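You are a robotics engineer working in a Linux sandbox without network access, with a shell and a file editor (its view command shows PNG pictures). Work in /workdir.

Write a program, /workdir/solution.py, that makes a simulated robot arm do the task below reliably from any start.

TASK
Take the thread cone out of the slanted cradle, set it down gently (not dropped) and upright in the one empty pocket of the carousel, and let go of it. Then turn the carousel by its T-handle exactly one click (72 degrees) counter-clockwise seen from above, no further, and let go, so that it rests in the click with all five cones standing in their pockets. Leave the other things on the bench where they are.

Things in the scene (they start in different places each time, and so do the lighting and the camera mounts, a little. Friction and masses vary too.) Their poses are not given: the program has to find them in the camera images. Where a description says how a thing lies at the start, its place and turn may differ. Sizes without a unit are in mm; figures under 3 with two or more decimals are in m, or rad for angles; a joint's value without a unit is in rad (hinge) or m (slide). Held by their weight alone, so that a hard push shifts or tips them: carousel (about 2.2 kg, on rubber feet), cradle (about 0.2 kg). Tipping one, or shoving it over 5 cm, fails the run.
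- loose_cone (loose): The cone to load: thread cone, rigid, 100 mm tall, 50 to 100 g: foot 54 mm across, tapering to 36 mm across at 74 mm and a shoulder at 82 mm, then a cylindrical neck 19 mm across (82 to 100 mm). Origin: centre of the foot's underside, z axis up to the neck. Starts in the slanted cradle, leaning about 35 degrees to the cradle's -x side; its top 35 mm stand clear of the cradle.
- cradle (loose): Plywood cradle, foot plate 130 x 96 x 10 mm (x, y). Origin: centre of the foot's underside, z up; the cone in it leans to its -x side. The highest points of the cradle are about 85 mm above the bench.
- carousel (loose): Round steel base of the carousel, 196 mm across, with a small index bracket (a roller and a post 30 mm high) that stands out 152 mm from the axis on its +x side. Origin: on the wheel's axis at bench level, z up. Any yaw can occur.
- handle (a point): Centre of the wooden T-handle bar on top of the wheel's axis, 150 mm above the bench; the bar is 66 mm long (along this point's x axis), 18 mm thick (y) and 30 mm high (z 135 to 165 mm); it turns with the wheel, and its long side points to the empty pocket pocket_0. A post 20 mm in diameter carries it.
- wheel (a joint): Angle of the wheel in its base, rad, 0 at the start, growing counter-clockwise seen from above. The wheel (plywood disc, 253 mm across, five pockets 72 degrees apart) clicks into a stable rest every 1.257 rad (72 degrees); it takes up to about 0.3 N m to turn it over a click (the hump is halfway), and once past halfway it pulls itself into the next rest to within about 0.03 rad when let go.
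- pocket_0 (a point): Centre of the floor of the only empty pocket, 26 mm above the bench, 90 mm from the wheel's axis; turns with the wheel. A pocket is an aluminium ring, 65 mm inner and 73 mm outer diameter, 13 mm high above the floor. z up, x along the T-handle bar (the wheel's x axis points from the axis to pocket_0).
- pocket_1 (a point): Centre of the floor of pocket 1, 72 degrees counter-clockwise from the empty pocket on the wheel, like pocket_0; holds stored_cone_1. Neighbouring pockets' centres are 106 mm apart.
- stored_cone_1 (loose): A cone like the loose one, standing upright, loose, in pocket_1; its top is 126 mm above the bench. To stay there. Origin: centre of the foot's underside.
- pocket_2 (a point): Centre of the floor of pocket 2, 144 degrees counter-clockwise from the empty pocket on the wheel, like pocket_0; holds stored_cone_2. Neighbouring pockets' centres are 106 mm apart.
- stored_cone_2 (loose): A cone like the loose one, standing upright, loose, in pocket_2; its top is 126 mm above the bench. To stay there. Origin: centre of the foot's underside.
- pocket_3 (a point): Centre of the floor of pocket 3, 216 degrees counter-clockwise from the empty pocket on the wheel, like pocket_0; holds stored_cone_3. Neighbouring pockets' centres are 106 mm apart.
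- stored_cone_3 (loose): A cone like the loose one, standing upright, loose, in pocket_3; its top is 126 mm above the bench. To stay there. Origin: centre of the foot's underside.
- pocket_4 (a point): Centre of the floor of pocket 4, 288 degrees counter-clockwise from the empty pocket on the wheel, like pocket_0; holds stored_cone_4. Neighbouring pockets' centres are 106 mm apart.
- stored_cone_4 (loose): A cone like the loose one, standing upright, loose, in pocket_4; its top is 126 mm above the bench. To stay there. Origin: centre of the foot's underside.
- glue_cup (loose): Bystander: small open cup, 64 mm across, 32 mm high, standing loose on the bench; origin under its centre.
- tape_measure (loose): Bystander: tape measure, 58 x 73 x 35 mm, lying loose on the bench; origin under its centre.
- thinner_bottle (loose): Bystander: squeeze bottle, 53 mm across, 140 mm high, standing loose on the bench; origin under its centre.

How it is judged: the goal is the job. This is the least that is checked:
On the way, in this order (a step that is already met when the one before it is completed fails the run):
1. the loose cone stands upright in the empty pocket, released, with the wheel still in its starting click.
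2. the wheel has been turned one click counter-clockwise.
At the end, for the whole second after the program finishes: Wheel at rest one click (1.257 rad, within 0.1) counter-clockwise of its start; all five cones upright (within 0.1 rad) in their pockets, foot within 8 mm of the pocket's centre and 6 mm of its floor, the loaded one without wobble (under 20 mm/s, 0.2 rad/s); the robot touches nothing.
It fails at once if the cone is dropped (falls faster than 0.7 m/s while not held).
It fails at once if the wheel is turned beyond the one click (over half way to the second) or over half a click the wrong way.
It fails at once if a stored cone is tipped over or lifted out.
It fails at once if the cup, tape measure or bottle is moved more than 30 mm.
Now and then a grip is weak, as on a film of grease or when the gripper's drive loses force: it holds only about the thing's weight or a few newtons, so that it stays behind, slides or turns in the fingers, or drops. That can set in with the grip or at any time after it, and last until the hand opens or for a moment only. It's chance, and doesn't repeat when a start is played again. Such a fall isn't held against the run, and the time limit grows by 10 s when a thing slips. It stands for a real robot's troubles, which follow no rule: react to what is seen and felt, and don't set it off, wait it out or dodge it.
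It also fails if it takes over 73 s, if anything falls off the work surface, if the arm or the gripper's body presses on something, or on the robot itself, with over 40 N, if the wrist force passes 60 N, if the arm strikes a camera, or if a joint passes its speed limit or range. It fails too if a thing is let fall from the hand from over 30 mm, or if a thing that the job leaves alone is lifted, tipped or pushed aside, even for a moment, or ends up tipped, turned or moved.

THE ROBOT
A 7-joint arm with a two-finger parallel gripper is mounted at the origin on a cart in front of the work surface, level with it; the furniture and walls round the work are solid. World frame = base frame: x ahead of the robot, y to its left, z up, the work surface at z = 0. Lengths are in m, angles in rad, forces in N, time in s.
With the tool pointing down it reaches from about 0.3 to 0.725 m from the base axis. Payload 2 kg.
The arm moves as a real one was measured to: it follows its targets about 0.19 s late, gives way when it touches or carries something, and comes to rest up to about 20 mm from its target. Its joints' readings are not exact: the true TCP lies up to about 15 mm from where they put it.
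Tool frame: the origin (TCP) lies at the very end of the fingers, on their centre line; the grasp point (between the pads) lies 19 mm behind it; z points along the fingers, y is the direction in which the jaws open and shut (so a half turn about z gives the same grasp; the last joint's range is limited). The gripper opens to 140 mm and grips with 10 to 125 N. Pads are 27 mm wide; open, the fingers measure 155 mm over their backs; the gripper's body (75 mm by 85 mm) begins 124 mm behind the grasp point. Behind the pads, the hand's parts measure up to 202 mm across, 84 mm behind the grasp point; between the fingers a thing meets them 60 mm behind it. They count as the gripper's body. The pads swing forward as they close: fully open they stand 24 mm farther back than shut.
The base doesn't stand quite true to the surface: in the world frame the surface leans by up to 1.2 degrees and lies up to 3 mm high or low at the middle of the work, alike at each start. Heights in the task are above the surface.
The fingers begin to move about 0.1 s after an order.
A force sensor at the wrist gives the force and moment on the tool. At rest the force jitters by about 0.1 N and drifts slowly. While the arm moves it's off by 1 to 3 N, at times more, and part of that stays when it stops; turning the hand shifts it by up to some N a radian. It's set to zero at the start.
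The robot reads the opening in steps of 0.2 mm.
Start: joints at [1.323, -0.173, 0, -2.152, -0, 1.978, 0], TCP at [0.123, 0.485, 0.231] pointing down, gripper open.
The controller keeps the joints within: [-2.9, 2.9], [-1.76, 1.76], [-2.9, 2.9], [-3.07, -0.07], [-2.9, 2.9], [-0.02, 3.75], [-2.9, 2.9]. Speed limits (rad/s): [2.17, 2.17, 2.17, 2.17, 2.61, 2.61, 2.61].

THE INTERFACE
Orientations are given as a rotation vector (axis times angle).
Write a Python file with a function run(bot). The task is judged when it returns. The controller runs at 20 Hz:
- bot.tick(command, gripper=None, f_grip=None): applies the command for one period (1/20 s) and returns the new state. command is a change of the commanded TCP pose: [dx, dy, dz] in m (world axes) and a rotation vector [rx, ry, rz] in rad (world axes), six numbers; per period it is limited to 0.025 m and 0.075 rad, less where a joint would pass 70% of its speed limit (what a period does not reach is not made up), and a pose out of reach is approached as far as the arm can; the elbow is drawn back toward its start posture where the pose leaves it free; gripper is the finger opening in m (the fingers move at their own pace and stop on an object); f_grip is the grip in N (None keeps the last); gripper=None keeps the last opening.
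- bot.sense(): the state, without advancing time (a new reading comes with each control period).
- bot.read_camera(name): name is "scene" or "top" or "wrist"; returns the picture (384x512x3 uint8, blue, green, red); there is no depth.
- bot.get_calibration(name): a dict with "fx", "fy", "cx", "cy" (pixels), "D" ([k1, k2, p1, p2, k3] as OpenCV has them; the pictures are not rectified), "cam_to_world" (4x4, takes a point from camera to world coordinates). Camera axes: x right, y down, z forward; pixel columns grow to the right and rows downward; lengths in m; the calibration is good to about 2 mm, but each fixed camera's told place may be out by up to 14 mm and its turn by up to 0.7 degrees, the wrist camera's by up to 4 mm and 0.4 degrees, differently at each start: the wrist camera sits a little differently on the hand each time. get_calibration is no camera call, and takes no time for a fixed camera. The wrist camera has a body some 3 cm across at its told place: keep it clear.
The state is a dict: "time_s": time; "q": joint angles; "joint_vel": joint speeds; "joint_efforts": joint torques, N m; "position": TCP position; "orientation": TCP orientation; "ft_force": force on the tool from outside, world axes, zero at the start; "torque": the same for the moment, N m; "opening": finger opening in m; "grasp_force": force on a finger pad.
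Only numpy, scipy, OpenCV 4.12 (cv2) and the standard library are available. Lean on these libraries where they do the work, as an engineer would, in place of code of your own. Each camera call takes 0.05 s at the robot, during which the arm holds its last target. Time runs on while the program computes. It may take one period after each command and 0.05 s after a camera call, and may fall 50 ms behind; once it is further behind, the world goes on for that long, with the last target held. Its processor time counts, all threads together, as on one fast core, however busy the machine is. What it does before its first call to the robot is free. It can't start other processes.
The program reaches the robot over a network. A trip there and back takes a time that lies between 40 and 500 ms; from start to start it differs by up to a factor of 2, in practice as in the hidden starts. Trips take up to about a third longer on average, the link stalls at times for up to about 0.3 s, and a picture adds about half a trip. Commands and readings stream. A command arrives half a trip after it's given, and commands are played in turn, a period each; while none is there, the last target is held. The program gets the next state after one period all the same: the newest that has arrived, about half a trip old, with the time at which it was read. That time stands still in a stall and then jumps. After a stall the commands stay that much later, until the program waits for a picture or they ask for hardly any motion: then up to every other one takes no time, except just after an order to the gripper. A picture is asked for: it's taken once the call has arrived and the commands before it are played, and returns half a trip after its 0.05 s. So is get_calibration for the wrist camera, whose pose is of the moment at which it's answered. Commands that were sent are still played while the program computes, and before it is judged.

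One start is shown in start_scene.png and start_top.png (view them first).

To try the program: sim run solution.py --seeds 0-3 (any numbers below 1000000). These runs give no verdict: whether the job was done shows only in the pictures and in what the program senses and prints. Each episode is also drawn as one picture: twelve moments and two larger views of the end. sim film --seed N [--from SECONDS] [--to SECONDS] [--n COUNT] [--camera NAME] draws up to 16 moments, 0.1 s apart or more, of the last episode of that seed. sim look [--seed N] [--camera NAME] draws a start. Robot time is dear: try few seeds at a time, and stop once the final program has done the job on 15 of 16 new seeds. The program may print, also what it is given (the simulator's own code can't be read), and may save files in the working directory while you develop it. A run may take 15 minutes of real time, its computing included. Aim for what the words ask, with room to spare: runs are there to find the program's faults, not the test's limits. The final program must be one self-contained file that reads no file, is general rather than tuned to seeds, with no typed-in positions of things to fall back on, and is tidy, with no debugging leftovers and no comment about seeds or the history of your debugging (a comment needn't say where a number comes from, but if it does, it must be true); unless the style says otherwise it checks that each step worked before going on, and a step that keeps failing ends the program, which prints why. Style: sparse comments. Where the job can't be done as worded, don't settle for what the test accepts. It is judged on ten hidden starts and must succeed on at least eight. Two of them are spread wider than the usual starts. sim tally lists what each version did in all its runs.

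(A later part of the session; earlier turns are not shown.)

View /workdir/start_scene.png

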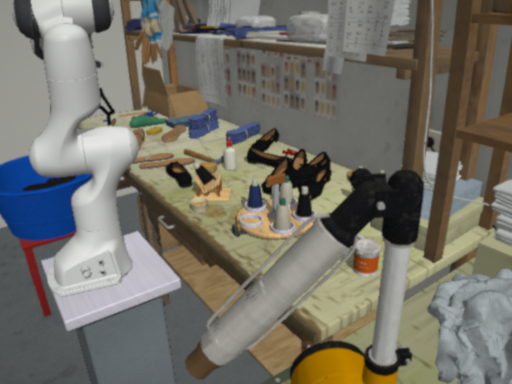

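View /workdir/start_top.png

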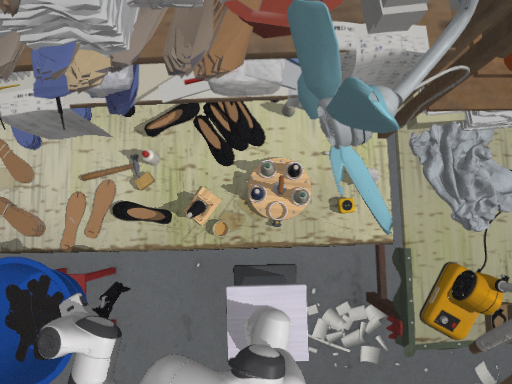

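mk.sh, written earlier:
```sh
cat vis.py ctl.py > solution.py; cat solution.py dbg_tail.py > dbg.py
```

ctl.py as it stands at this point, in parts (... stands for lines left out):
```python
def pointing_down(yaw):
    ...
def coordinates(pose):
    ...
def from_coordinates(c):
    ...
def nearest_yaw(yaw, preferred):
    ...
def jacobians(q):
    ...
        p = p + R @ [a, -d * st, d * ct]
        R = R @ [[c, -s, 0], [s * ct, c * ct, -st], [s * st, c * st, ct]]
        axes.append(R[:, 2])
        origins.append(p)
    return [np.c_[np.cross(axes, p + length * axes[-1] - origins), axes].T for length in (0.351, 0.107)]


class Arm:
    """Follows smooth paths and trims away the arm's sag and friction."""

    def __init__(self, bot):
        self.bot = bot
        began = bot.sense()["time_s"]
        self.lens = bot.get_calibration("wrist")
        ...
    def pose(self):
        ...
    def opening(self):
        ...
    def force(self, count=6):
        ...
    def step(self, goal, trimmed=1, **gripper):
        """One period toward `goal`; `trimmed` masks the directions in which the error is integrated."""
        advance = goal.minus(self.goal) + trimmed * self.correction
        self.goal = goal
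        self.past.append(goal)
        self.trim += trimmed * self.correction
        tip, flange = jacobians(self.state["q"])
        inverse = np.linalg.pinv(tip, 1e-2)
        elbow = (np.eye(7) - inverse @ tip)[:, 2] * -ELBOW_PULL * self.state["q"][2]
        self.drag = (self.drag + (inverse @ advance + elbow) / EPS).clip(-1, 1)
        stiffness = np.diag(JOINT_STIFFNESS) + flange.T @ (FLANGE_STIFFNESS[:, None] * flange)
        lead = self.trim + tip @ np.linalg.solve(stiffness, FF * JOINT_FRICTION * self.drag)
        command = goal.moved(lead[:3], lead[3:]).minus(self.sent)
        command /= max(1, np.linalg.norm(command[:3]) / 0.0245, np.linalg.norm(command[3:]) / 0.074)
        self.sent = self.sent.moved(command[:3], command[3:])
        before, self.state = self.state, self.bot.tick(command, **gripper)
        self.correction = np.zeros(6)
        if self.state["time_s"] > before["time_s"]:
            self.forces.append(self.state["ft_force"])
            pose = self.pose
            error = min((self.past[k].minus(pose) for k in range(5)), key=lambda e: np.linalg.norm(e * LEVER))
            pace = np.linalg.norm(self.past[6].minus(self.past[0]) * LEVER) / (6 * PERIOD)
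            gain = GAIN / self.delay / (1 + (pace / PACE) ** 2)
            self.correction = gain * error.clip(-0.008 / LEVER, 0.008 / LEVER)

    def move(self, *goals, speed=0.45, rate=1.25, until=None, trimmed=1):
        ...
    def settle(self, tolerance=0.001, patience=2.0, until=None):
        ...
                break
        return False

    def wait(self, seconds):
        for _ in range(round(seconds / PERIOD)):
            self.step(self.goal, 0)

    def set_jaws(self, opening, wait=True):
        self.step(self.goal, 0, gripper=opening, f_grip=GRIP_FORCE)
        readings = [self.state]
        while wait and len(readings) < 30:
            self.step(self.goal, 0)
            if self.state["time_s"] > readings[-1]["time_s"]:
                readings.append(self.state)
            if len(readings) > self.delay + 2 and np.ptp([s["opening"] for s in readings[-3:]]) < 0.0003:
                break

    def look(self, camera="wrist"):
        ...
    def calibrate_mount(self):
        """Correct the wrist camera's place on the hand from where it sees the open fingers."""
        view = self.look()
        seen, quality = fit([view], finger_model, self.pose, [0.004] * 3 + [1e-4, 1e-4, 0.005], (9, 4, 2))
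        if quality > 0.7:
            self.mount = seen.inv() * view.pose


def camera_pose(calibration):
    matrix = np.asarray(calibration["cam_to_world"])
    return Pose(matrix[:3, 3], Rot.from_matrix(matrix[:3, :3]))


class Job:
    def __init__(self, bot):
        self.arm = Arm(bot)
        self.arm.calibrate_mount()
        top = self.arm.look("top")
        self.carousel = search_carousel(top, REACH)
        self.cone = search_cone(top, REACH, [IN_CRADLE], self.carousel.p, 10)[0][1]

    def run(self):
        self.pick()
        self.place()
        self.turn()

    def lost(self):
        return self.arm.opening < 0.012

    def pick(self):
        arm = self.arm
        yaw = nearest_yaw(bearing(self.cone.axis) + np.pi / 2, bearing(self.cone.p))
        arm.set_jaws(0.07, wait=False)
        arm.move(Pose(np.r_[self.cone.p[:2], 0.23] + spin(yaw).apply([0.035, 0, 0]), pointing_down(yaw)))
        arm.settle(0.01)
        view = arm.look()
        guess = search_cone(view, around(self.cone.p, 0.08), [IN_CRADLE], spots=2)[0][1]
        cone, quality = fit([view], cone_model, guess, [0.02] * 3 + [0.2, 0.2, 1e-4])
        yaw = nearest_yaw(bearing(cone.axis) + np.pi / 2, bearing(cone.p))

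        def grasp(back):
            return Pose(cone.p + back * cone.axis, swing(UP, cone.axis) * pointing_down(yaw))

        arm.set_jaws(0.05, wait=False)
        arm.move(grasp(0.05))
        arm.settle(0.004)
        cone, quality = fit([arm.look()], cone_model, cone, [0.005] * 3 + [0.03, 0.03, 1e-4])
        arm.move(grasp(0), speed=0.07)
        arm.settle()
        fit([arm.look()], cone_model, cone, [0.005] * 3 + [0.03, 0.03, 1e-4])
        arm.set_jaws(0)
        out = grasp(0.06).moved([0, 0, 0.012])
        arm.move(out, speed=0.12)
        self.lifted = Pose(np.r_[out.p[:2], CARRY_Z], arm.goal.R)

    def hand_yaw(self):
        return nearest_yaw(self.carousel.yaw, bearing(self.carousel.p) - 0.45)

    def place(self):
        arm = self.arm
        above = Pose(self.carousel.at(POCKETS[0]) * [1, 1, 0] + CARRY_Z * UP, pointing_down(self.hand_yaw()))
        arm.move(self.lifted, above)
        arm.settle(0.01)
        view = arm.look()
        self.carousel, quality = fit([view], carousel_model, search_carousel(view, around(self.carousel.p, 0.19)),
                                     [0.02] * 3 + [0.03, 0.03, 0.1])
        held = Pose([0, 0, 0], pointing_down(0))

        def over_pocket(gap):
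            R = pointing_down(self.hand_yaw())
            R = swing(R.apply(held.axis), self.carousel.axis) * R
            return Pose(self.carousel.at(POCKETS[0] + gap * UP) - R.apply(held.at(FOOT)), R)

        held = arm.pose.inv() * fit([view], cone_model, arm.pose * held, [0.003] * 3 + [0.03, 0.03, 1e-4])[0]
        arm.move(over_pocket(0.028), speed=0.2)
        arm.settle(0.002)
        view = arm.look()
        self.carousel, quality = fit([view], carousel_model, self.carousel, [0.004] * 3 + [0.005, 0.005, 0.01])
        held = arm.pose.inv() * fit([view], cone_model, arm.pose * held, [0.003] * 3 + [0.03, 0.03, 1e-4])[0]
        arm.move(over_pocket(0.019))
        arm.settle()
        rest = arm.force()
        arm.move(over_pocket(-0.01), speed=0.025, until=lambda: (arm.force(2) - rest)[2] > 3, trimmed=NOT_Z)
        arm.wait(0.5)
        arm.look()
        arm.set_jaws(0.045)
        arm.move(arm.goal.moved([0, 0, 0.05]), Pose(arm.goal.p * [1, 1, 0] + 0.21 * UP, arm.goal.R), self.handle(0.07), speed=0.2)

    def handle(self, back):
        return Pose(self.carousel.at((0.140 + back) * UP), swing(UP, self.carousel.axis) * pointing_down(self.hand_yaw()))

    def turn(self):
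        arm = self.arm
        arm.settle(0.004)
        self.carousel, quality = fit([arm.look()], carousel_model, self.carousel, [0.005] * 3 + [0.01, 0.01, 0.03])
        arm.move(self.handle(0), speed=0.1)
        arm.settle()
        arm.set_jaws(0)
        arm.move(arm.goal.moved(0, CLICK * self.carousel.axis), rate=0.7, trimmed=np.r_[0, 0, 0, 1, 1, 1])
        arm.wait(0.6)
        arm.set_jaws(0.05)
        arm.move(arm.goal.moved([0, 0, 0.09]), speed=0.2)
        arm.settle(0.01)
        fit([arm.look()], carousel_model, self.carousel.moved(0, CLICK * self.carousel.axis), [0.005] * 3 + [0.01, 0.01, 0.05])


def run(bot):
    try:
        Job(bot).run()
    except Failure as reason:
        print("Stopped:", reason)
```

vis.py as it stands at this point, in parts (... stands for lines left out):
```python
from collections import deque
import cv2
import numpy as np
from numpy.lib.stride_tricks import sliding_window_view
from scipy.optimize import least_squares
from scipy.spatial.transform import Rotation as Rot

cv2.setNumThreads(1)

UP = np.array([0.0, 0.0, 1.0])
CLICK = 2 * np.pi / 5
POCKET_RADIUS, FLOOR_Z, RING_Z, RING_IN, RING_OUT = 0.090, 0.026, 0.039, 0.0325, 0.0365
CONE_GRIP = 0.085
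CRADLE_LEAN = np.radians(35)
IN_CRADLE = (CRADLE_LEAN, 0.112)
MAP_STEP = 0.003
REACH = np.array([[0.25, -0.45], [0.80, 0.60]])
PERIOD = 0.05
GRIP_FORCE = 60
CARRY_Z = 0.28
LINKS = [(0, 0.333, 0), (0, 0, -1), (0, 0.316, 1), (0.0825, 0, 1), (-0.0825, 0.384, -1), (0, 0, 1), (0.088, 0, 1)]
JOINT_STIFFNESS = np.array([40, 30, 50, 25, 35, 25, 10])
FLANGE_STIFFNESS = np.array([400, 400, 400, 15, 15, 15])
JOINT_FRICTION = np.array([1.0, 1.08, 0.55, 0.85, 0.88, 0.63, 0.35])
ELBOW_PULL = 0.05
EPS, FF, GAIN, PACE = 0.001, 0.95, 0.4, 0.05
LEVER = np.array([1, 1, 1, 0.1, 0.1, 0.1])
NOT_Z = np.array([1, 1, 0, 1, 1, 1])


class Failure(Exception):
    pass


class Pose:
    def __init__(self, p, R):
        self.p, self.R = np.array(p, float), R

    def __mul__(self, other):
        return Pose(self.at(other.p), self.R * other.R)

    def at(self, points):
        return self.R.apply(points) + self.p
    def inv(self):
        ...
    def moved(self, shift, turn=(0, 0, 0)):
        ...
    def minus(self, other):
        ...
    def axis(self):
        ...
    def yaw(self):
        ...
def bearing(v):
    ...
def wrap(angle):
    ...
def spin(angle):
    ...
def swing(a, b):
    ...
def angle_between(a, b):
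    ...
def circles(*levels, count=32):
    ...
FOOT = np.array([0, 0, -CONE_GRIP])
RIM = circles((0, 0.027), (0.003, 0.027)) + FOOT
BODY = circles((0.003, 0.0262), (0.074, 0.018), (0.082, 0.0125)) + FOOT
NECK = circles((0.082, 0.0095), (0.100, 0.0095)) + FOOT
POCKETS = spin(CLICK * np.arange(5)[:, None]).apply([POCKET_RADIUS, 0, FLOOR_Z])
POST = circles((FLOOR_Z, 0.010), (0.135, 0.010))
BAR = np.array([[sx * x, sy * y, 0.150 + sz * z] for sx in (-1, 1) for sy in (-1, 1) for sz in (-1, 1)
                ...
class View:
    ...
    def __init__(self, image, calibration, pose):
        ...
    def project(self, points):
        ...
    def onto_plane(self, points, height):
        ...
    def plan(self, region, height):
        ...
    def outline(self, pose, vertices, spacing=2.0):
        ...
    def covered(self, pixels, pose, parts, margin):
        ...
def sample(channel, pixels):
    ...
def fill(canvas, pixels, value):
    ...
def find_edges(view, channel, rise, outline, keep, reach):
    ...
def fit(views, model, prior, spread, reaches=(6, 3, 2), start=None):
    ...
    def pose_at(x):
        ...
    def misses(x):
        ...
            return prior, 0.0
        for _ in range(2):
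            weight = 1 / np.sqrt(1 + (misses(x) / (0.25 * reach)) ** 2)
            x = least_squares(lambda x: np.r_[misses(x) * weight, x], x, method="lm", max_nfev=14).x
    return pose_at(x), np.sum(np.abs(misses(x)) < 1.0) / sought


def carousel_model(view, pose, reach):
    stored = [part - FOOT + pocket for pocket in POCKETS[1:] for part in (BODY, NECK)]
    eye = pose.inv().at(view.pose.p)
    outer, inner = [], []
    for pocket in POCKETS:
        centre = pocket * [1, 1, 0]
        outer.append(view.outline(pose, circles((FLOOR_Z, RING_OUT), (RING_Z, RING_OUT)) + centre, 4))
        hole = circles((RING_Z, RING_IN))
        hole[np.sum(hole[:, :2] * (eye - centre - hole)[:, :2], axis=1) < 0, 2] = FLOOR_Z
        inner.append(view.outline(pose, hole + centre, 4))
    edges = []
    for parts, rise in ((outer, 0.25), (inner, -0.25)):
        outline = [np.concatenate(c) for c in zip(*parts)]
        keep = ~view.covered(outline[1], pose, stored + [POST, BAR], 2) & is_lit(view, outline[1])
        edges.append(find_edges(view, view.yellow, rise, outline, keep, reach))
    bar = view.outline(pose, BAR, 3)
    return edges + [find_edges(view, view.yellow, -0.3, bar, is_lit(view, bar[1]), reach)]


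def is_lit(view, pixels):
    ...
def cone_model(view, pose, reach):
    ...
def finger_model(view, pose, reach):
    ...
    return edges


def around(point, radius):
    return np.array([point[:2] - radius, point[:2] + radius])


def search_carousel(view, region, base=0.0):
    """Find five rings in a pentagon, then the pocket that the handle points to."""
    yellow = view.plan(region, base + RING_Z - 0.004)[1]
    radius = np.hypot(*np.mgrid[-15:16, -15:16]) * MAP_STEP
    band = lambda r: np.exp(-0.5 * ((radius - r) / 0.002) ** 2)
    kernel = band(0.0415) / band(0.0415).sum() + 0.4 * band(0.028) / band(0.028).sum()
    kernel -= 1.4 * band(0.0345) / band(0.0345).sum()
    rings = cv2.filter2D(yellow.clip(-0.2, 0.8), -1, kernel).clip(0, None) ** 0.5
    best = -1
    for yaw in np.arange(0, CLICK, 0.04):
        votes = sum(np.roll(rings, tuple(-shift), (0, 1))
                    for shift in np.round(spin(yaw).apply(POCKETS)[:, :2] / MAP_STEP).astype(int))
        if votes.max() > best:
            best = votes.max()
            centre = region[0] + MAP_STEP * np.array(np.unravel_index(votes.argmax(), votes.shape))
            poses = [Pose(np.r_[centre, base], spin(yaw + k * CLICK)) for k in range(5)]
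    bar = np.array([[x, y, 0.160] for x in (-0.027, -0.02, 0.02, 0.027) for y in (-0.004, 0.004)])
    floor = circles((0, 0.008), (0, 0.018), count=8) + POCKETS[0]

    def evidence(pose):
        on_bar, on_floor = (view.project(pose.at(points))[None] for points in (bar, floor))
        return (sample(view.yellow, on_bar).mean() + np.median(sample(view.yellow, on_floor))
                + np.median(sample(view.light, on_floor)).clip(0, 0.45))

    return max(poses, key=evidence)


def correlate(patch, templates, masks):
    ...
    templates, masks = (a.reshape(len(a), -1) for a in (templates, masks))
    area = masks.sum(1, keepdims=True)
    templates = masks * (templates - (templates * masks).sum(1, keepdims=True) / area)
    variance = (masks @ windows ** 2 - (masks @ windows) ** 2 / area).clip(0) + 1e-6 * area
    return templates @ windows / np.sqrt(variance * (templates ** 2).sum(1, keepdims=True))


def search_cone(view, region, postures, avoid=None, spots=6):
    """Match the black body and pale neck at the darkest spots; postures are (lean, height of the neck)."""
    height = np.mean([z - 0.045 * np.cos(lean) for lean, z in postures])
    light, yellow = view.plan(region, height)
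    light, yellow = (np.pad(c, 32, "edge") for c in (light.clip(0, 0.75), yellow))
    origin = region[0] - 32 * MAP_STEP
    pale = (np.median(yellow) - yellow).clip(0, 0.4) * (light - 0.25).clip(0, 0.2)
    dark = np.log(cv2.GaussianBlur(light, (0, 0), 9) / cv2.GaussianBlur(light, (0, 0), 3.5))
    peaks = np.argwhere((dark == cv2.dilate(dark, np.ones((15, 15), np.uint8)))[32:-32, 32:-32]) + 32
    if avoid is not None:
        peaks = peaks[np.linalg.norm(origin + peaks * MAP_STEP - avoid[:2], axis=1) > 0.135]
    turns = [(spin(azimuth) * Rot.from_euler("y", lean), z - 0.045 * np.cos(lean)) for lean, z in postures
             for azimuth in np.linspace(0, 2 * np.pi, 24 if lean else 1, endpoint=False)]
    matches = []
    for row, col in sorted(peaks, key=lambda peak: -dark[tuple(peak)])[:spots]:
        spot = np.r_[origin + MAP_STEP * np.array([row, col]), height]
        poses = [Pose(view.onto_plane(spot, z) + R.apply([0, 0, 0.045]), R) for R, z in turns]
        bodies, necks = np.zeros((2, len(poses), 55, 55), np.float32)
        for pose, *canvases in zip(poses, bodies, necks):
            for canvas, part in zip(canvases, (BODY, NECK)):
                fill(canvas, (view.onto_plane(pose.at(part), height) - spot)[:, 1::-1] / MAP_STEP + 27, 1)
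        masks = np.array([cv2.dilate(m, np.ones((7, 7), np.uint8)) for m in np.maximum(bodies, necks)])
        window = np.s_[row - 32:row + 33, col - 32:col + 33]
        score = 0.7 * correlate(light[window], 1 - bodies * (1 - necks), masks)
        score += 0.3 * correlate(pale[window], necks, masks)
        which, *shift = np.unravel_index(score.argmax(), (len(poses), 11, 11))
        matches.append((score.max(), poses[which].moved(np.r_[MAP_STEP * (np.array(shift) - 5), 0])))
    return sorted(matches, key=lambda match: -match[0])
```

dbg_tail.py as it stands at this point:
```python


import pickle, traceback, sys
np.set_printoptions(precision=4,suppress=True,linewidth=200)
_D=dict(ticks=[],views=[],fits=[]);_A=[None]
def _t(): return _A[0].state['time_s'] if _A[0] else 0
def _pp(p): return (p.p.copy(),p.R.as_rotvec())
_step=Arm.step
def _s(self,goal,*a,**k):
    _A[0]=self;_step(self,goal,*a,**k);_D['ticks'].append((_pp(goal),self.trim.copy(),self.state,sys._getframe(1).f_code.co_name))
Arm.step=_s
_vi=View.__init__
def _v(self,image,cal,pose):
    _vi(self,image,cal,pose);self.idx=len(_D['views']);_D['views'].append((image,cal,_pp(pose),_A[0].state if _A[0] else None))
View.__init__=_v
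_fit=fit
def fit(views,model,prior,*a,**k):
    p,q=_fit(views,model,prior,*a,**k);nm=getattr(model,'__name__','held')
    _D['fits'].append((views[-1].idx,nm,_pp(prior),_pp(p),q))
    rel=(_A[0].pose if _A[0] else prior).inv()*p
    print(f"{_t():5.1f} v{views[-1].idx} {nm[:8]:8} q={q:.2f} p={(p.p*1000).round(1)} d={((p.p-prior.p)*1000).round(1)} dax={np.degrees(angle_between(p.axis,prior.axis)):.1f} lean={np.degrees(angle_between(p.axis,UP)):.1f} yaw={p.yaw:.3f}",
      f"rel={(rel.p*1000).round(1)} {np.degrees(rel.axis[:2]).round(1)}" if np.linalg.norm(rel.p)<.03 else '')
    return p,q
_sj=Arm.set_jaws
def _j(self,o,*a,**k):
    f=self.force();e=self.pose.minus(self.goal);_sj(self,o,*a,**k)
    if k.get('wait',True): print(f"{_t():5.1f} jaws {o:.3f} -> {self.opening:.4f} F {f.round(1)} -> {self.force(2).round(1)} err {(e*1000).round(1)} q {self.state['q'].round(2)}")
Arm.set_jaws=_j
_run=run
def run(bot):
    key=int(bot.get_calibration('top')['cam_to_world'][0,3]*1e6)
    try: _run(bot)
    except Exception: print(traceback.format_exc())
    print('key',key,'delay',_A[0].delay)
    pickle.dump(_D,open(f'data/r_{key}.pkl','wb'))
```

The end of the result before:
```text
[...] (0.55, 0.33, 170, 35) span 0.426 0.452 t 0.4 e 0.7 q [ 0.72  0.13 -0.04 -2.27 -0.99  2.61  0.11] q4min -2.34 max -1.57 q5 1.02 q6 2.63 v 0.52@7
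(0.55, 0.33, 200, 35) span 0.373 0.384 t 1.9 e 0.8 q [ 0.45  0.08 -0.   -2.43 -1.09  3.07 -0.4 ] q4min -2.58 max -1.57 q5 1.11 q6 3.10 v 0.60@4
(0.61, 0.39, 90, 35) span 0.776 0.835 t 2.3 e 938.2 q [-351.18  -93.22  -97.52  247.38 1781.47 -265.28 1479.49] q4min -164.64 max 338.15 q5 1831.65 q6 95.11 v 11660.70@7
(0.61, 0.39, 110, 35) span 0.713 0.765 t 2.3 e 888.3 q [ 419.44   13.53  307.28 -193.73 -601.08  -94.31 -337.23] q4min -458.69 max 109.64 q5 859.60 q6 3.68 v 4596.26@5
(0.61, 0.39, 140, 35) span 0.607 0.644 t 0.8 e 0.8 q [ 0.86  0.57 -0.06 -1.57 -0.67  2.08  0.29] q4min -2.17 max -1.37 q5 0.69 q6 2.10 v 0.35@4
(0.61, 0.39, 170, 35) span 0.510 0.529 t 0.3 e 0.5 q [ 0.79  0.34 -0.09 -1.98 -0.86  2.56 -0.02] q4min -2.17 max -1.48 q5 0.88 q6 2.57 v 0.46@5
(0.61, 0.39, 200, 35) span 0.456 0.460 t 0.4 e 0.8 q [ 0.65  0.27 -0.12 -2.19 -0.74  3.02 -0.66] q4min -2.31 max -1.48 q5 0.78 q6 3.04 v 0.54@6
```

```bash
cd /workdir; python3 - <<'E'
s=open('ctl.py').read()
s=s[:s.index('class Job:')]+'''class Job:
    def __init__(self, bot):
        self.arm = Arm(bot)
        self.home = self.arm.pose
        self.arm.calibrate_mount()
        self.first_view = self.arm.look("top")
        self.carousel = search_carousel(self.first_view, REACH, empty=True)
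        self.cone = self.first_cone = search_cone(self.first_view, REACH, [IN_CRADLE], self.off_carousel, 12)[0]

    def off_carousel(self, point):
        return np.linalg.norm((point - self.carousel.p)[:2]) > 0.135

    def lost(self):
        return self.arm.opening < 0.008

    def resistance(self, limit):
        rest = self.arm.force()
        return lambda: np.linalg.norm(self.arm.force(2) - rest) > limit

    def measure_carousel(self, view, guess=None):
        if guess is None:
            guess = search_carousel(view, around(self.carousel.p, 0.19), self.carousel.p[2])
            guess = guess.moved(0, np.round(wrap(self.carousel.yaw - guess.yaw) / CLICK) * CLICK * UP)
            carousel, quality = fit(view, carousel_model, guess, [0.02] * 3 + [0.03, 0.03, 0.1])
        else:
            carousel, quality = fit(view, carousel_model, guess, [0.005] * 3 + [0.007, 0.007, 0.02])
        if quality < 0.5:
            raise Mishap("the carousel can't be made out")
        self.carousel = carousel

    def measure_cone(self, view, near, postures, radius=0.075):
        guesses = search_cone(view, around(near, radius + 0.05), postures,
                              lambda spot: np.linalg.norm((spot - near)[:2]) < radius, 2)
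        fits = [fit(view, cone_model, guess, [0.02] * 3 + [0.2, 0.2, 1e-4], (7, 4, 2, 2)) for guess in guesses]
        self.cone, quality = max(fits, key=lambda result: result[1], default=(None, 0))
        if quality < 0.6:
            self.cone = None
            raise Mishap("the cone isn't where it was expected")

    def measure_held(self, view, held):
        """The cone's pose in the hand; it may have slid along the fingers or turned between them."""
        prior = self.arm.pose * held
        jaw_axis = self.arm.pose.R.apply([0, 1, 0])
        fits = []
        for turn in (0, -0.15, 0.15, -0.3, 0.3, -0.5, 0.5):
            fits.append(fit(view, cone_model, prior.moved(0, turn * jaw_axis), [0.004] * 3 + [0.08, 0.08, 1e-4]))
            if fits[-1][1] > 0.68:
                break
        cone, quality = max(fits, key=lambda result: result[1])
        return self.arm.pose.inv() * cone if quality > 0.5 else held

    def seat_error(self):
        """The foot's offset from the centre of the pocket's floor, and the cone's tilt."""
        cone = self.carousel.inv() * self.cone
        return cone.at(FOOT) - POCKETS[0], angle_between(cone.axis, UP)

    def seated(self):
        offset, tilt = self.seat_error()
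        return np.linalg.norm(offset[:2]) < 0.008 and tilt < 0.1

    def search_bench(self):
        """Clear the top camera's view and find the cone among the spots that have turned dark."""
        self.arm.move(self.home, speed=0.6)
        self.arm.wait(0.5)
        view = self.arm.look("top")
        darkened = cv2.GaussianBlur(self.first_view.light - view.light, (0, 0), 2)

        def plausible(spot):
            return (sample(darkened, view.project(spot[None])[None])[0, 0] > 0.15
                    or np.linalg.norm((spot - self.first_cone.at(FOOT / 2))[:2]) < 0.05)

        guesses = search_cone(view, REACH, ANY_POSTURE, plausible, 4)
        if not guesses:
            raise Mishap("the cone can't be seen on the bench")
        self.cone = guesses[0]

    def survey(self, postures):
        middle = self.cone.at(FOOT / 2)
        if not self.off_carousel(middle):
            yaw = self.hand_yaw()
        else:
            yaw = nearest_yaw(bearing(self.cone.axis) + np.pi / 2, bearing(middle))
        self.arm.set_jaws(0.14, wait=False)
        self.arm.move(overhead(self.cone.p + spin(yaw).apply([0.035, 0, 0]), yaw, 0.23))
        self.arm.settle(0.01)
        view = self.arm.look()
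        self.measure_cone(view, middle, postures)
        if not self.off_carousel(self.cone.at(FOOT / 2)):
            self.measure_carousel(view)

    def grasp_turn(self):
        """The hand's orientation: along the cone's axis where the arm and the carousel allow it."""
        axis = self.cone.axis
        if not self.off_carousel(self.cone.p):
            R = pointing_down(self.hand_yaw())
            inward = self.carousel.R.apply([-1, 0, 0])
            return swing(UP, axis - max(axis @ inward, 0) * inward) * R
        lean, azimuth, outward = angle_between(axis, UP), bearing(axis), bearing(self.cone.p)
        options = [swing(UP, axis) * pointing_down(nearest_yaw(azimuth + np.pi / 2, outward))]
        for less in (0.15, 0.3, 0.45):
            tilt = Rot.from_rotvec(spin(azimuth).apply([0, lean - less, 0]))
            options.append(tilt * pointing_down(nearest_yaw(azimuth, outward)))
        for R in options:
            if all(reachable(Pose(self.cone.p + back * axis, R)) for back in (0, 0.07)):
                return R
        raise Failure("the cone is out of reach")

    def approach(self, grasp, direction, opening, back=0.045):
        """Close in on `grasp()`, measuring the cone again on the way."""
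        arm = self.arm
        arm.set_jaws(opening, wait=False)
        arm.move(grasp().moved(back * direction))
        arm.settle(0.004)
        self.cone, quality = fit(arm.look(), cone_model, self.cone, [0.006] * 3 + [0.04, 0.04, 1e-4], (8, 4, 2))
        if quality < 0.55:
            raise Mishap("the cone has moved")
        blocked = self.resistance(7)
        if arm.move(grasp(), speed=0.07, until=blocked) or arm.settle(until=blocked):
            raise Mishap("the fingers met something on the way to the cone")

    def pick(self):
        arm = self.arm
        self.approach(lambda: Pose(self.cone.p, self.grasp_turn()), self.cone.axis, 0.05)
        arm.set_jaws(0)
        if not 0.010 < arm.opening < 0.0205:
            raise Mishap("the fingers didn't close on the neck")
        held = arm.pose.inv() * self.cone
        way_out = self.cone.axis if self.off_carousel(self.cone.p) else UP
        if arm.move(arm.goal.moved(0.06 * way_out + 0.012 * UP), speed=0.12, until=self.lost):
            raise Mishap("the cone stayed behind")
        return held

    def hand_yaw(self):
        """Jaws across the handle's bar, with room left in the last joint for the click."""
        return nearest_yaw(self.carousel.yaw, bearing(self.carousel.p) - 0.45)

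    def over_pocket(self, held, gap):
        options = []
        for yaw in (self.hand_yaw(), self.hand_yaw() + np.pi):
            R = swing(pointing_down(yaw).apply(held.axis), self.carousel.axis) * pointing_down(yaw)
            options.append(Pose(self.carousel.at(POCKETS[0] + gap * UP) - R.apply(held.at(FOOT)), R))
        return options[not reachable(options[0]) and reachable(options[1])]

    def carry(self, *goals, speed=0.45, tolerance=0.001):
        if self.arm.move(*goals, speed=speed, until=self.lost) or self.arm.settle(tolerance, until=self.lost):
            raise Mishap("the cone slipped out of the fingers")

    def place(self, held):
        arm = self.arm
        self.cone = None
        upright = swing(arm.goal.R.apply(held.axis), UP) * arm.goal.R
        lifted = Pose(overhead(arm.goal.p, 0, CARRY_Z).p, upright)
        pocket = self.carousel.at(POCKETS[0])
        above = overhead(pocket, coordinates(self.over_pocket(held, 0))[5], CARRY_Z)
        self.carry(lifted if reachable(lifted) else overhead(lifted.p, lifted.yaw, CARRY_Z), above, tolerance=0.01)
        view = arm.look()
        self.measure_carousel(view)
        held = self.measure_held(view, held)
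        self.cone = self.carousel * Pose(POCKETS[0] - FOOT, spin(0))
        for _ in range(3):
            self.carry(self.over_pocket(held, 0.03), speed=0.2, tolerance=0.003)
            view = arm.look()
            self.measure_carousel(view, self.carousel)
            held = self.measure_held(view, held)
            self.carry(self.over_pocket(held, 0.02), speed=0.1, tolerance=0.0012)
            rest = arm.force()

            def landed():
                return (arm.force(2) - rest)[2] > 2 or self.lost()

            arm.move(self.over_pocket(held, -0.012), speed=0.028, until=landed, trimmed=LEVEL_ONLY)
            arm.wait(0.35)
            if self.lost():
                raise Mishap("the cone slipped out over the pocket")
            arm.ease_off()
            held = self.measure_held(arm.look(), held)
            self.cone = arm.pose * held
            if self.seated() and self.seat_error()[0][2] < 0.007:
                arm.set_jaws(0.05)
                return
            print("The cone didn't land squarely in the pocket; lifting it again.")
        raise Failure("the cone won't go into the pocket")

    def stand_up(self):
        raise Failure("the cone is lying")

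    def at_handle(self, back):
        R = swing(UP, self.carousel.axis) * pointing_down(self.hand_yaw())
        return Pose(self.carousel.at((HANDLE_GRIP + back) * UP), R)

    def inspect(self):
        """Go above the handle and check from there that the cone stands in its pocket."""
        arm, above = self.arm, self.at_handle(0.075)
        arm.move(arm.goal.moved(UP * (max(above.p[2], arm.goal.p[2]) - arm.goal.p[2])), above, speed=0.25)
        arm.settle(0.004)
        view = arm.look()
        self.measure_carousel(view, self.carousel)
        self.measure_cone(view, self.carousel.at(POCKETS[0] - FOOT / 2), IN_POCKET, 0.055)
        if not self.seated():
            raise Mishap("the cone doesn't stand upright in the pocket")

    def back_off(self):
        arm = self.arm
        arm.wait(0.3)
        arm.set_jaws(max(0.05, arm.opening + 0.01))
        if arm.goal.p[2] < 0.2:
            clear = arm.goal.moved(-0.05 * arm.goal.axis)
            arm.move(clear, overhead(clear.p, coordinates(clear)[5], 0.24), speed=0.3)

    def load(self):
        postures = [IN_CRADLE]
        for _ in range(6):
            try:
                if self.cone is None:
                    self.search_bench()
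                self.survey(postures)
                if angle_between(self.cone.axis, UP) > 1.1:
                    self.stand_up()
                    continue
                if not self.seated():
                    self.place(self.pick())
                self.inspect()
                return
            except Mishap as mishap:
                print(f"Recovering: {mishap}.")
                self.back_off()
            postures = ANY_POSTURE
        raise Failure("the cone couldn't be loaded")

    def turn(self):
        arm = self.arm
        target = self.carousel.yaw + CLICK
        for _ in range(3):
            arm.set_jaws(0.05, wait=False)
            arm.move(self.at_handle(0.075))
            blocked = self.resistance(10)
            if not (arm.move(self.at_handle(0), speed=0.1, until=blocked) or arm.settle(0.0015, until=blocked)):
                arm.set_jaws(0)
                if 0.010 < arm.opening < 0.024:
                    turned = arm.goal.moved(0, wrap(target - self.carousel.yaw) * self.carousel.axis)
                    arm.move(turned, rate=0.7, until=self.resistance(15), trimmed=0)
                    arm.wait(0.6)
                arm.set_jaws(max(0.05, arm.opening + 0.02))
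            arm.move(arm.goal.moved(0.085 * UP), speed=0.2)
            arm.settle(0.005)
            view = arm.look()
            self.measure_carousel(view, search_carousel(view, around(self.carousel.p, 0.19), self.carousel.p[2]))
            if abs(wrap(target - self.carousel.yaw)) < 0.06:
                return
            print("The wheel isn't in the next click; taking the handle again.")
        raise Failure("the wheel couldn't be turned")


def run(bot):
    try:
        job = Job(bot)
        job.load()
        job.turn()
        print("Done: the cone is loaded and the wheel rests in the next click.")
    except Failure as failure:
        print(f"Stopped: {failure}.")
'''
s=s.replace('''class Arm:''','''def reachable(pose):
    """Whether the wrist stays a workable distance from the shoulder, and the last joint in its range."""
    offset = pose.p - 0.351 * pose.axis - 0.333 * UP
    along = offset @ pose.axis
    span = np.hypot(np.sqrt(offset @ offset - along ** 2) - 0.088, along)
    return bool(0.23 < span < 0.695 and abs(coordinates(pose)[5] - bearing(pose.p)) < 2.5)


def overhead(point, yaw, height):
    return Pose(np.r_[point[:2] * min(1, 0.68 / np.linalg.norm(point[:2])), height], pointing_down(yaw))


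class Arm:''')
s=s.replace('''    def set_jaws(''','''    def ease_off(self):
        """Stop pressing down, without lifting."""
        self.goal = self.goal.moved(UP * max(0, self.pose.p[2] - self.goal.p[2] - 0.002))
        self.wait(0.15)

    def set_jaws(''')
s=s.replace("fit([view], finger","fit(view, finger")
s=s.replace("/ EPS)","/ 0.001)").replace("FF * JOINT","0.95 * JOINT").replace("GAIN / self.delay / (1 + (pace / PACE)","0.4 / self.delay / (1 + (pace / 0.05)")
open('ctl.py','w').write(s)

s=open('vis.py').read()
s=s.replace("EPS, FF, GAIN, PACE = 0.001, 0.95, 0.4, 0.05\n","").replace("CONE_GRIP = 0.085\nCRADLE_LEAN = np.radians(35)\nIN_CRADLE = (CRADLE_LEAN, 0.112)\n","""CONE_GRIP = 0.090
HANDLE_GRIP = 0.143
# A cone's postures: (lean, height of its neck).
IN_CRADLE = (np.radians(35), 0.118)
LYING = (np.radians(97), 0.016)
IN_POCKET = [(0, FLOOR_Z + CONE_GRIP), (0.25, FLOOR_Z + CONE_GRIP)]
ANY_POSTURE = [IN_CRADLE, LYING, (0, CONE_GRIP), *IN_POCKET]
""").replace("GRIP_FORCE = 60","GRIP_FORCE = 40").replace("NOT_Z","LEVEL_ONLY").replace("CARRY_Z = 0.28","CARRY_Z = 0.285")
s=s.replace('''class Failure(Exception):
    pass
''','''class Failure(Exception):
    """The job can't go on."""


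class Mishap(Failure):
    """A step went wrong and may be tried again."""
''')
a=s.index('def fit(');b=s.index('def carousel_model')
s=s[:a]+'''def fit(view, model, prior, spread, reaches=(6, 3, 2)):
    """Refine a pose against image edges; returns it and the share of its outline that was confirmed.

    `spread` is the prior's uncertainty along and about the model's own axes.
    """
    def pose_at(x):
        return prior * Pose(x[:3] * spread[:3], Rot.from_rotvec(x[3:] * spread[3:]))

    def misses(x):
        return np.sum((view.project(pose_at(x).at(points)) - pixels) * normals, axis=1)

    x = np.zeros(6)
    for reach in reaches:
        *edges, sought = zip(*model(view, pose_at(x), reach))
        points, pixels, normals = map(np.concatenate, edges)
        if len(points) < 12:
            return prior, 0.0
        for _ in range(2):
            weight = 1 / np.sqrt(1 + (misses(x) / (0.25 * reach)) ** 2)
            x = least_squares(lambda x: np.r_[misses(x) * weight, x], x, method="lm", max_nfev=14).x
    return pose_at(x), np.sum(np.abs(misses(x)) < 1.0) / sum(sought)


'''+s[b:]
s=s.replace("def search_carousel(view, region, base=0.0):","def search_carousel(view, region, base=0.0, empty=False):")
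s=s.replace('''        return (sample(view.yellow, on_bar).mean() + np.median(sample(view.yellow, on_floor))
                + np.median(sample(view.light, on_floor)).clip(0, 0.45))''','''        bare = np.median(sample(view.yellow, on_floor)) + np.median(sample(view.light, on_floor)).clip(0, 0.45)
        return sample(view.yellow, on_bar).mean() + empty * bare''')
s=s.replace("postures, avoid=None, spots=6):","postures, wanted, spots):").replace('''darkest spots; postures are (lean, height of the neck)."""''','''darkest wanted spots; returns poses, best first."""''')
s=s.replace('''    if avoid is not None:
        peaks = peaks[np.linalg.norm(origin + peaks * MAP_STEP - avoid[:2], axis=1) > 0.135]
''','''    peaks = [peak for peak in peaks if wanted(np.r_[origin + peak * MAP_STEP, height])]
''')
s=s.replace("return sorted(matches, key=lambda match: -match[0])","return [pose for _, pose in sorted(matches, key=lambda match: -match[0])]")
open('vis.py','w').write(s)
s=open('dbg_tail.py').read()
s=s.replace("def fit(views,","def fit(view,").replace("_fit(views,","_fit(view,").replace("views[-1].idx","view.idx")
s=s.replace("_run=run","""_se=Job.seated
def _sd(self):
    o,t=self.seat_error()
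    if np.linalg.norm(o)<.06: print(f"      seat {(o*1000).round(1)} tilt {np.degrees(t):.1f}")
    return _se(self)
Job.seated=_sd
_run=run""").replace("{self.opening:.4f} F","{self.opening:.4f} g{self.state['grasp_force']:.0f} F")
open('dbg_tail.py','w').write(s)
E
sh mk.sh; sim run dbg.py --seeds 0-3
```

```text
seed 0: ran (33.02 s, 0.57 s of it while the program computed)
  peaks (forces smoothed over 0.04 s; joint_speed as a share of its limit): {'wrist_N': 5.9, 'joint_speed': 0.46}
  printed:
      0.0 v0 finger_m q=1.00 p=[121.2 483.8 229.3] d=[-0.6  2.2  2.6] dax=0.0 lean=179.4 yaw=1.327 rel=[ 2.  -1.1 -2.6] [-0.  0.]
      3.5 v2 cone_mod q=0.99 p=[484.1 270.2 123.5] d=[ 0.9 -0.8  5.5] dax=1.2 lean=34.3 yaw=3.141 
      6.2 v3 cone_mod q=1.00 p=[482.  276.3 124. ] d=[-2.   6.   0.5] dax=2.4 lean=36.2 yaw=-3.142 
      9.8 jaws 0.000 -> 0.0160 g39 F [-0.2 -0.   0. ] -> [-0.5 -0.   0.1] err [-0.3  0.7 -0.5  0.3  0.5 -0.1] q [ 0.44 -0.16  0.14 -2.62 -1.18  2.81  0.08]
     14.4 v4 carousel q=0.98 p=[ 539.5 -113.5    4.9] d=[-0.5  1.5  4.9] dax=0.9 lean=0.9 yaw=-3.041 
     14.4 v4 cone_mod q=0.70 p=[ 451.7 -107.6  286.2] d=[-0.2  0.3  1. ] dax=0.3 lean=0.4 yaw=1.657 rel=[-0.8 -0.1 -1.3] [0.1 0.3]
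     16.2 v5 carousel q=0.94 p=[ 538.8 -109.3    4.9] d=[-0.7  4.3 -0. ] dax=0.3 lean=1.2 yaw=-3.034 
     16.2 v5 cone_mod q=0.71 p=[ 447.3 -121.5  148.1] d=[-0.2  0.1  0.6] dax=0.1 lean=0.9 yaw=1.658 rel=[-1.  -0.2 -1.9] [0.1 0.2]
     20.1 v6 cone_mod q=0.72 p=[ 447.4 -119.2  115.8] d=[-0.1 -0.1  0.3] dax=0.3 lean=1.1 yaw=1.670 rel=[-1.1 -0.2 -2.2] [0.3 0.3]
          seat [-0.1  0.5 -3.2] tilt 0.1
     20.6 jaws 0.050 -> 0.0499 g0 F [-1.1 -0.3  4.9] -> [ 0.6 -0.6  0.1] err [ 0.3 -0.5  2.  -0.5 -2.4  0.3] q [-0.2  -0.17 -0.06 -2.48 -0.02  2.33 -0.35]
     22.7 v7 carousel q=0.96 p=[ 539.1 -112.9    5.1] d=[ 0.3 -3.7  0.2] dax=0.3 lean=1.5 yaw=-3.029 
     22.7 v7 cone_mod q=1.00 p=[ 445.  -123.4  110.4] d=[ 0.1 -0.8 -5.6] dax=1.2 lean=1.2 yaw=0.000 
     22.7 v7 cone_mod q=0.28 p=[ 400.9 -147.7  127.2] d=[ 4.3 -6.4 11.2] dax=5.3 lean=19.6 yaw=-1.046 
          seat [ 2.5  0.6 -8.5] tilt 0.3
     26.1 jaws 0.000 -> 0.0162 g42 F [ 0.6 -0.6  0.1] -> [-0.4 -1.1  0.8] err [-0.9 -0.9 -0.7  0.  -0.5 -0.7] q [-0.21  0.02  0.   -2.16  0.01  2.2  -0.32]
     29.8 jaws 0.050 -> 0.0499 g0 F [-1.2  0.8 -0. ] -> [-0.   0.1 -0.1] err [-0.1  2.3  0.   8.1  4.6 -0.7] q [-0.21  0.02  0.   -2.15  0.01  2.19 -1.58]
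     31.6 v8 carousel q=0.90 p=[ 539.9 -112.5    4. ] d=[ 1.9  1.4 -1.1] dax=1.5 lean=1.5 yaw=-1.774 
    Done: the cone is loaded and the wheel rests in the next click.
    key 385380 delay 5
seed 1: ran (30.65 s, 0.79 s of it while the program computed)
  peaks (forces smoothed over 0.04 s; joint_speed as a share of its limit): {'wrist_N': 5.16, 'joint_speed': 0.34}
  printed:
      0.0 v0 finger_m q=1.00 p=[124.6 482.3 229. ] d=[2.7 0.7 2.3] dax=0.0 lean=179.4 yaw=1.327 rel=[ 1.3  2.5 -2.3] [-0.  0.]
      3.5 v2 cone_mod q=0.98 p=[504.6 334.7 127.7] d=[-1.2 -2.5  9.7] dax=3.1 lean=33.7 yaw=2.357 
      3.5 v2 cone_mod q=0.26 p=[486.2 384.2 132.2] d=[-0.6 -0.8 14.2] dax=4.5 lean=30.5 yaw=-0.001 
      5.8 v3 cone_mod q=1.00 p=[504.7 338.4 127.4] d=[ 0.1  3.7 -0.4] dax=2.1 lean=35.3 yaw=2.355 
      8.3 jaws 0.000 -> 0.0160 g39 F [-0.4  0.   0.3] -> [-0.7  0.3  0.2] err [ 0.1 -0.6  0.5 -1.1  0.8 -1.8] q [ 0.99  0.23 -0.12 -2.05 -0.73  2.16  0.42]
     12.8 v4 carousel q=0.72 p=[537.5 -35.8   6.9] d=[ 0.5 -1.8  6.9] dax=1.6 lean=1.6 yaw=2.810 
     12.8 v4 cone_mod q=0.67 p=[435.3  26.  284.3] d=[-0.2 -0.8  1.1] dax=0.6 lean=0.5 yaw=1.118 rel=[ 0.1 -0.1 -0.7] [-0.   0.6]
     12.8 v4 cone_mod q=0.42 p=[436.5  25.6 281.1] d=[ 1.  -1.1 -2.2] dax=3.5 lean=5.1 yaw=1.117 rel=[ 1.4 -0.2  2.6] [5.  0.7]
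     12.8 v4 cone_mod q=0.61 p=[435.4  26.  283.9] d=[-0.1 -0.7  0.6] dax=8.3 lean=0.6 yaw=1.119 rel=[ 0.2 -0.2 -0.3] [-0.4  0.6]
     12.8 v4 cone_mod q=0.25 p=[437.2  25.7 281.5] d=[ 1.7 -1.1 -1.8] dax=0.7 lean=17.1 yaw=1.126 rel=[ 2.1 -0.5  2.2] [16.9 -0.6]
     12.8 v4 cone_mod q=0.24 p=[435.8  26.3 278.2] d=[ 0.3 -0.4 -5.1] dax=7.1 lean=10.8 yaw=1.130 rel=[ 0.5 -0.6  5.4] [-10.5   2.3]
     12.8 v4 cone_mod q=0.23 p=[438.1  26.4 279.2] d=[ 2.6 -0.3 -4.1] dax=2.4 lean=28.7 yaw=1.150 rel=[ 2.6 -1.5  4.4] [27.4 -2.3]
     12.8 v4 cone_mod q=0.18 p=[435.8  26.5 284.3] d=[ 0.3 -0.2  1. ] dax=4.6 lean=32.7 yaw=1.112 rel=[ 0.4 -0.8 -0.6] [-30.8  -2.5]
     14.9 v5 carousel q=0.86 p=[536.1 -32.3   6.7] d=[-1.4  3.5 -0.2] dax=0.6 lean=1.8 yaw=2.820 
     14.9 v5 cone_mod q=0.67 p=[447.9  -5.5 147.9] d=[ 0.  -0.  -0.3] dax=0.0 lean=1.5 yaw=1.129 rel=[ 0.2 -0.1 -0.4] [-0.   0.7]
     14.9 v5 cone_mod q=0.74 p=[448.1  -5.7 146.8] d=[ 0.2 -0.3 -1.3] dax=8.6 lean=1.5 yaw=1.127 rel=[0.4 0.  0.6] [0.  0.8]
     18.7 v6 cone_mod q=0.71 p=[447.6  -4.2 116.3] d=[-0.2  0.1  1. ] dax=0.3 lean=1.6 yaw=1.142 rel=[ 0.2  0.  -0.4] [0.3 0.7]
          seat [ 0.2 -0.3 -3.9] tilt 0.2
     19.2 jaws 0.050 -> 0.0499 g0 F [-2.1  0.2  3.7] -> [-0.8  0.  -0. ] err [ 0.2  0.2  2.   0.4 -1.7 -0.2] q [ 0.05 -0.23 -0.06 -2.53 -0.03  2.33  0.34]
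     21.6 v7 carousel q=0.90 p=[535.4 -36.2   5.5] d=[-0.8 -4.  -1.2] dax=0.3 lean=1.7 yaw=2.811 
     21.6 v7 cone_mod q=0.94 p=[445.3  -6.9 111.4] d=[ 0.1  0.2 -4.6] dax=1.4 lean=1.4 yaw=-0.000 
     21.6 v7 cone_mod q=0.18 p=[390.6  -3.7 114.2] d=[-6.5 -3.7 -1.8] dax=3.7 lean=12.1 yaw=-1.310 
          seat [ 2.1  0.5 -7.5] tilt 0.2
     24.0 jaws 0.000 -> 0.0162 g42 F [-0.8  0.1 -0.1] -> [-1.3  1.6  2.2] err [-0.7  0.2 -0.9  0.4  2.4  0.8] q [-0.03 -0.03 -0.04 -2.22  0.01  2.22  0.26]
     27.8 jaws 0.050 -> 0.0499 g0 F [ 0.3  1.3 -0.9] -> [-0.2 -0.2  0.3] err [ 0.5  2.2 -0.4  8.3  0.7 -0. ] q [-0.04 -0.03 -0.03 -2.21  0.01  2.21 -1.01]
     29.2 v8 carousel q=0.93 p=[534.5 -36.7   3.5] d=[ 0.1  0.5 -2.1] dax=1.0 lean=1.0 yaw=-2.218 
    Done: the cone is loaded and the wheel rests in the next click.
    key 375434 delay 5
seed 2: ran (31.87 s, 0.64 s of it while the program computed)
  peaks (forces smoothed over 0.04 s; joint_speed as a share of its limit): {'wrist_N': 9.89, 'joint_speed': 0.32}
  printed:
      0.0 v0 finger_m q=0.97 p=[121.4 484.3 227.6] d=[-0.5  2.7  1. ] dax=0.0 lean=179.4 yaw=1.319 rel=[ 2.5 -1.1 -1. ] [-0. -0.]
      3.6 v2 cone_mod q=0.99 p=[473.8 225.5 121.5] d=[-1.5 -1.4  3.5] dax=4.5 lean=32.7 yaw=1.834 
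      5.8 v3 cone_mod q=0.98 p=[476.  227.1 123.8] d=[2.2 1.6 2.3] dax=2.1 lean=34.3 yaw=1.832 
      9.0 jaws 0.000 -> 0.0160 g39 F [-0.1 -0.   0.2] -> [-0.3  0.1  0.5] err [ 0.3  0.3  0.7  1.  -0.3 -1.5] q [ 0.84  0.19 -0.07 -2.08 -0.6   1.98  0.67]
     13.2 v4 carousel q=0.96 p=[ 523.4 -107.7    4.5] d=[1.4 1.3 4.5] dax=0.9 lean=0.9 yaw=-2.562 
     13.2 v4 cone_mod q=0.72 p=[ 452.  -144.   284.1] d=[-1.2 -0.2  0.6] dax=0.2 lean=0.2 yaw=2.010 rel=[-2.1 -0.1 -0.4] [0.1 0. ]
     15.0 v5 carousel q=0.93 p=[ 523.  -104.9    4.8] d=[-0.4  2.7  0.3] dax=0.4 lean=1.1 yaw=-2.558 
     15.0 v5 cone_mod q=0.67 p=[ 444.4 -156.4  148.4] d=[-0.2  0.3 -0.1] dax=0.2 lean=0.6 yaw=2.019 rel=[-2.1 -0.5 -0.2] [ 0.1 -0.1]
     15.0 v5 cone_mod q=0.42 p=[ 444.7 -156.8  151.9] d=[ 0.1 -0.1  3.4] dax=2.3 lean=9.6 yaw=2.025 rel=[-2.1  0.  -3.7] [10.2 -1.7]
     15.0 v5 cone_mod q=0.66 p=[ 444.3 -156.4  148.8] d=[-0.3  0.2  0.3] dax=8.5 lean=0.7 yaw=2.019 rel=[-2.2 -0.5 -0.6] [ 0.1 -0.1]
     15.0 v5 cone_mod q=0.30 p=[ 445.3 -156.3  150.2] d=[0.7 0.3 1.7] dax=2.2 lean=14.4 yaw=2.023 rel=[-1.3 -0.  -2. ] [14.9 -0.1]
     15.0 v5 cone_mod q=0.21 p=[ 444.2 -157.6  148.4] d=[-0.4 -1.  -0.1] dax=1.4 lean=19.2 yaw=2.028 rel=[-3.   0.5 -0.2] [-18.1   0.3]
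     15.0 v5 cone_mod q=0.31 p=[ 445.9 -155.9  148.2] d=[ 1.3  0.7 -0.4] dax=0.9 lean=27.4 yaw=2.039 rel=[-0.6 -0.   0. ] [27.  -0.6]
     15.0 v5 cone_mod q=0.22 p=[ 445.3 -156.6  148.5] d=[ 0.7  0.1 -0. ] dax=0.6 lean=29.3 yaw=2.041 rel=[-1.5  0.2 -0.3] [-27.4   0.6]
     19.3 v6 cone_mod q=0.70 p=[ 446.2 -156.   114.1] d=[ 0.  -0.2  0.4] dax=0.2 lean=1.3 yaw=2.023 rel=[-2.2 -0.3 -0.6] [0.  0.1]
          seat [-0.1  1.  -5. ] tilt 0.2
     19.8 jaws 0.050 -> 0.0499 g0 F [-1.2 -0.1  3.4] -> [-0.1 -0.   0.1] err [ 0.3 -0.9  2.  -0.9 -3.   0.5] q [-0.26 -0.14 -0.08 -2.44  0.    2.32 -0.92]
     21.9 v7 carousel q=0.95 p=[ 523.5 -108.1    4.9] d=[ 0.5 -3.2  0.1] dax=0.3 lean=1.4 yaw=-2.553 
     21.9 v7 cone_mod q=0.95 p=[ 443.5 -160.6  107.5] d=[-0.5  0.7 -8.5] dax=1.1 lean=1.1 yaw=0.000 
          seat [  4.    0.4 -11.4] tilt 0.3
     24.6 jaws 0.000 -> 0.0160 g42 F [-0.3 -0.2  0.2] -> [-2.6  1.1  3.5] err [-0.8 -0.8  0.3 -1.3  1.8 -1.5] q [-0.23 -0.03  0.02 -2.21  0.01  2.2  -0.8 ]
     28.5 jaws 0.050 -> 0.0499 g0 F [ 1.4  0.5 -0.2] -> [-0.1 -0.1  0. ] err [ 0.6  0.   0.8  0.1 -1.2 -1.5] q [-0.22 -0.02  0.01 -2.21  0.01  2.21 -2.06]
     30.5 v8 carousel q=0.91 p=[ 523.7 -108.8    4.5] d=[ 1.1  0.4 -0.4] dax=0.9 lean=0.9 yaw=-1.298 
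    Done: the cone is loaded and the wheel rests in the next click.
    key 368127 delay 8
seed 3: ran (30.01 s, 0.51 s of it while the program computed)
  peaks (forces smoothed over 0.04 s; joint_speed as a share of its limit): {'wrist_N': 7.32, 'joint_speed': 0.3}
  printed:
      0.0 v0 finger_m q=1.00 p=[121.5 481.1 229.9] d=[-0.4 -0.5  3.2] dax=0.0 lean=179.4 yaw=1.323 rel=[-0.6 -0.2 -3.2] [ 0. -0.]
      3.4 v2 cone_mod q=1.00 p=[469.6 278.3 122.9] d=[2.8 1.1 4.9] dax=4.4 lean=33.4 yaw=2.355 
      3.4 v2 cone_mod q=0.00 p=[412.3 237.1 118. ] d=[0. 0. 0.] dax=0.0 lean=35.0 yaw=-1.833 
      5.9 v3 cone_mod q=1.00 p=[470.6 280.8 124.6] d=[1.  2.4 1.7] dax=1.8 lean=35.0 yaw=2.357 
      8.3 jaws 0.000 -> 0.0160 g39 F [-0.1 -0.3 -0.2] -> [-0.2  0.  -0.4] err [-0.7  0.5  0.1  2.1  1.7  0.5] q [ 0.91  0.16 -0.06 -2.13 -0.68  2.07  0.57]
     12.6 v4 carousel q=0.98 p=[ 518.6 -117.7    4.4] d=[-0.4  0.3  4.4] dax=1.4 lean=1.4 yaw=0.514 
     12.6 v4 cone_mod q=0.68 p=[592.5 -70.4 286.2] d=[-0.  -0.4  1.6] dax=0.5 lean=0.5 yaw=2.174 rel=[-0.4 -0.1 -1.2] [-0.   0.3]
     14.8 v5 carousel q=0.90 p=[ 518.2 -114.7    4.1] d=[-0.4  3.  -0.2] dax=0.1 lean=1.5 yaw=0.519 
     14.8 v5 cone_mod q=0.70 p=[593.8 -72.3 155.1] d=[-0.1 -0.1  0.6] dax=0.1 lean=1.7 yaw=2.166 rel=[-0.6 -0.1 -1.8] [-0.   0.4]
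     18.3 v6 cone_mod q=0.69 p=[594.4 -71.4 120.3] d=[-0.1 -0.1  0.2] dax=0.1 lean=1.7 yaw=2.170 rel=[-0.7 -0.  -2. ] [-0.1  0.5]
          seat [ 0.3 -2.2 -1.6] tilt 0.3
     18.8 jaws 0.050 -> 0.0499 g0 F [-1.4 -0.3  4.9] -> [ 0.1  0.1 -0.3] err [ 0.8 -1.6  2.  -1.4 -4.4 -0.1] q [-0.05  0.19 -0.06 -2.02  0.01  2.24 -0.64]
     21.0 v7 carousel q=0.97 p=[ 517.9 -115.1    4.3] d=[-0.3 -0.3  0.1] dax=0.1 lean=1.4 yaw=0.510 
     21.0 v7 cone_mod q=0.73 p=[600.9 -67.9 108.1] d=[ 2.9  2.8 -7.9] dax=1.4 lean=1.4 yaw=0.000 
     21.0 v7 cone_mod q=0.21 p=[607.9 -96.8 106.6] d=[ 7.   0.4 -9.4] dax=0.9 lean=14.5 yaw=2.094 
          seat [  4.9  -1.6 -14. ] tilt 1.6
     23.4 jaws 0.000 -> 0.0162 g42 F [ 0.2 -0.  -0.2] -> [-0.6  0.9  0.4] err [-0.  -0.  -1.4 -0.9  1.4 -0. ] q [-0.17 -0.04 -0.04 -2.23  0.    2.22 -0.73]
     27.2 jaws 0.050 -> 0.0499 g0 F [-1.5  1.2 -1.5] -> [ 0.  -0.1 -0.2] err [-1.2  1.8 -1.1  3.1  7.5 -0.3] q [-0.19 -0.03 -0.03 -2.22  0.    2.2  -1.99]
     28.6 v8 carousel q=0.93 p=[ 516.6 -114.8    3.1] d=[-0.3  1.3 -1.2] dax=1.3 lean=1.3 yaw=1.766 
    Done: the cone is loaded and the wheel rests in the next click.
    key 382551 delay 5
seed 0 drawn, picture: /workdir/pics/film_11_0.png
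seed 1 drawn, picture: /workdir/pics/film_11_1.png
seed 2 drawn, picture: /workdir/pics/film_11_2.png
seed 3 drawn, picture: /workdir/pics/film_11_3.png
4 run
```

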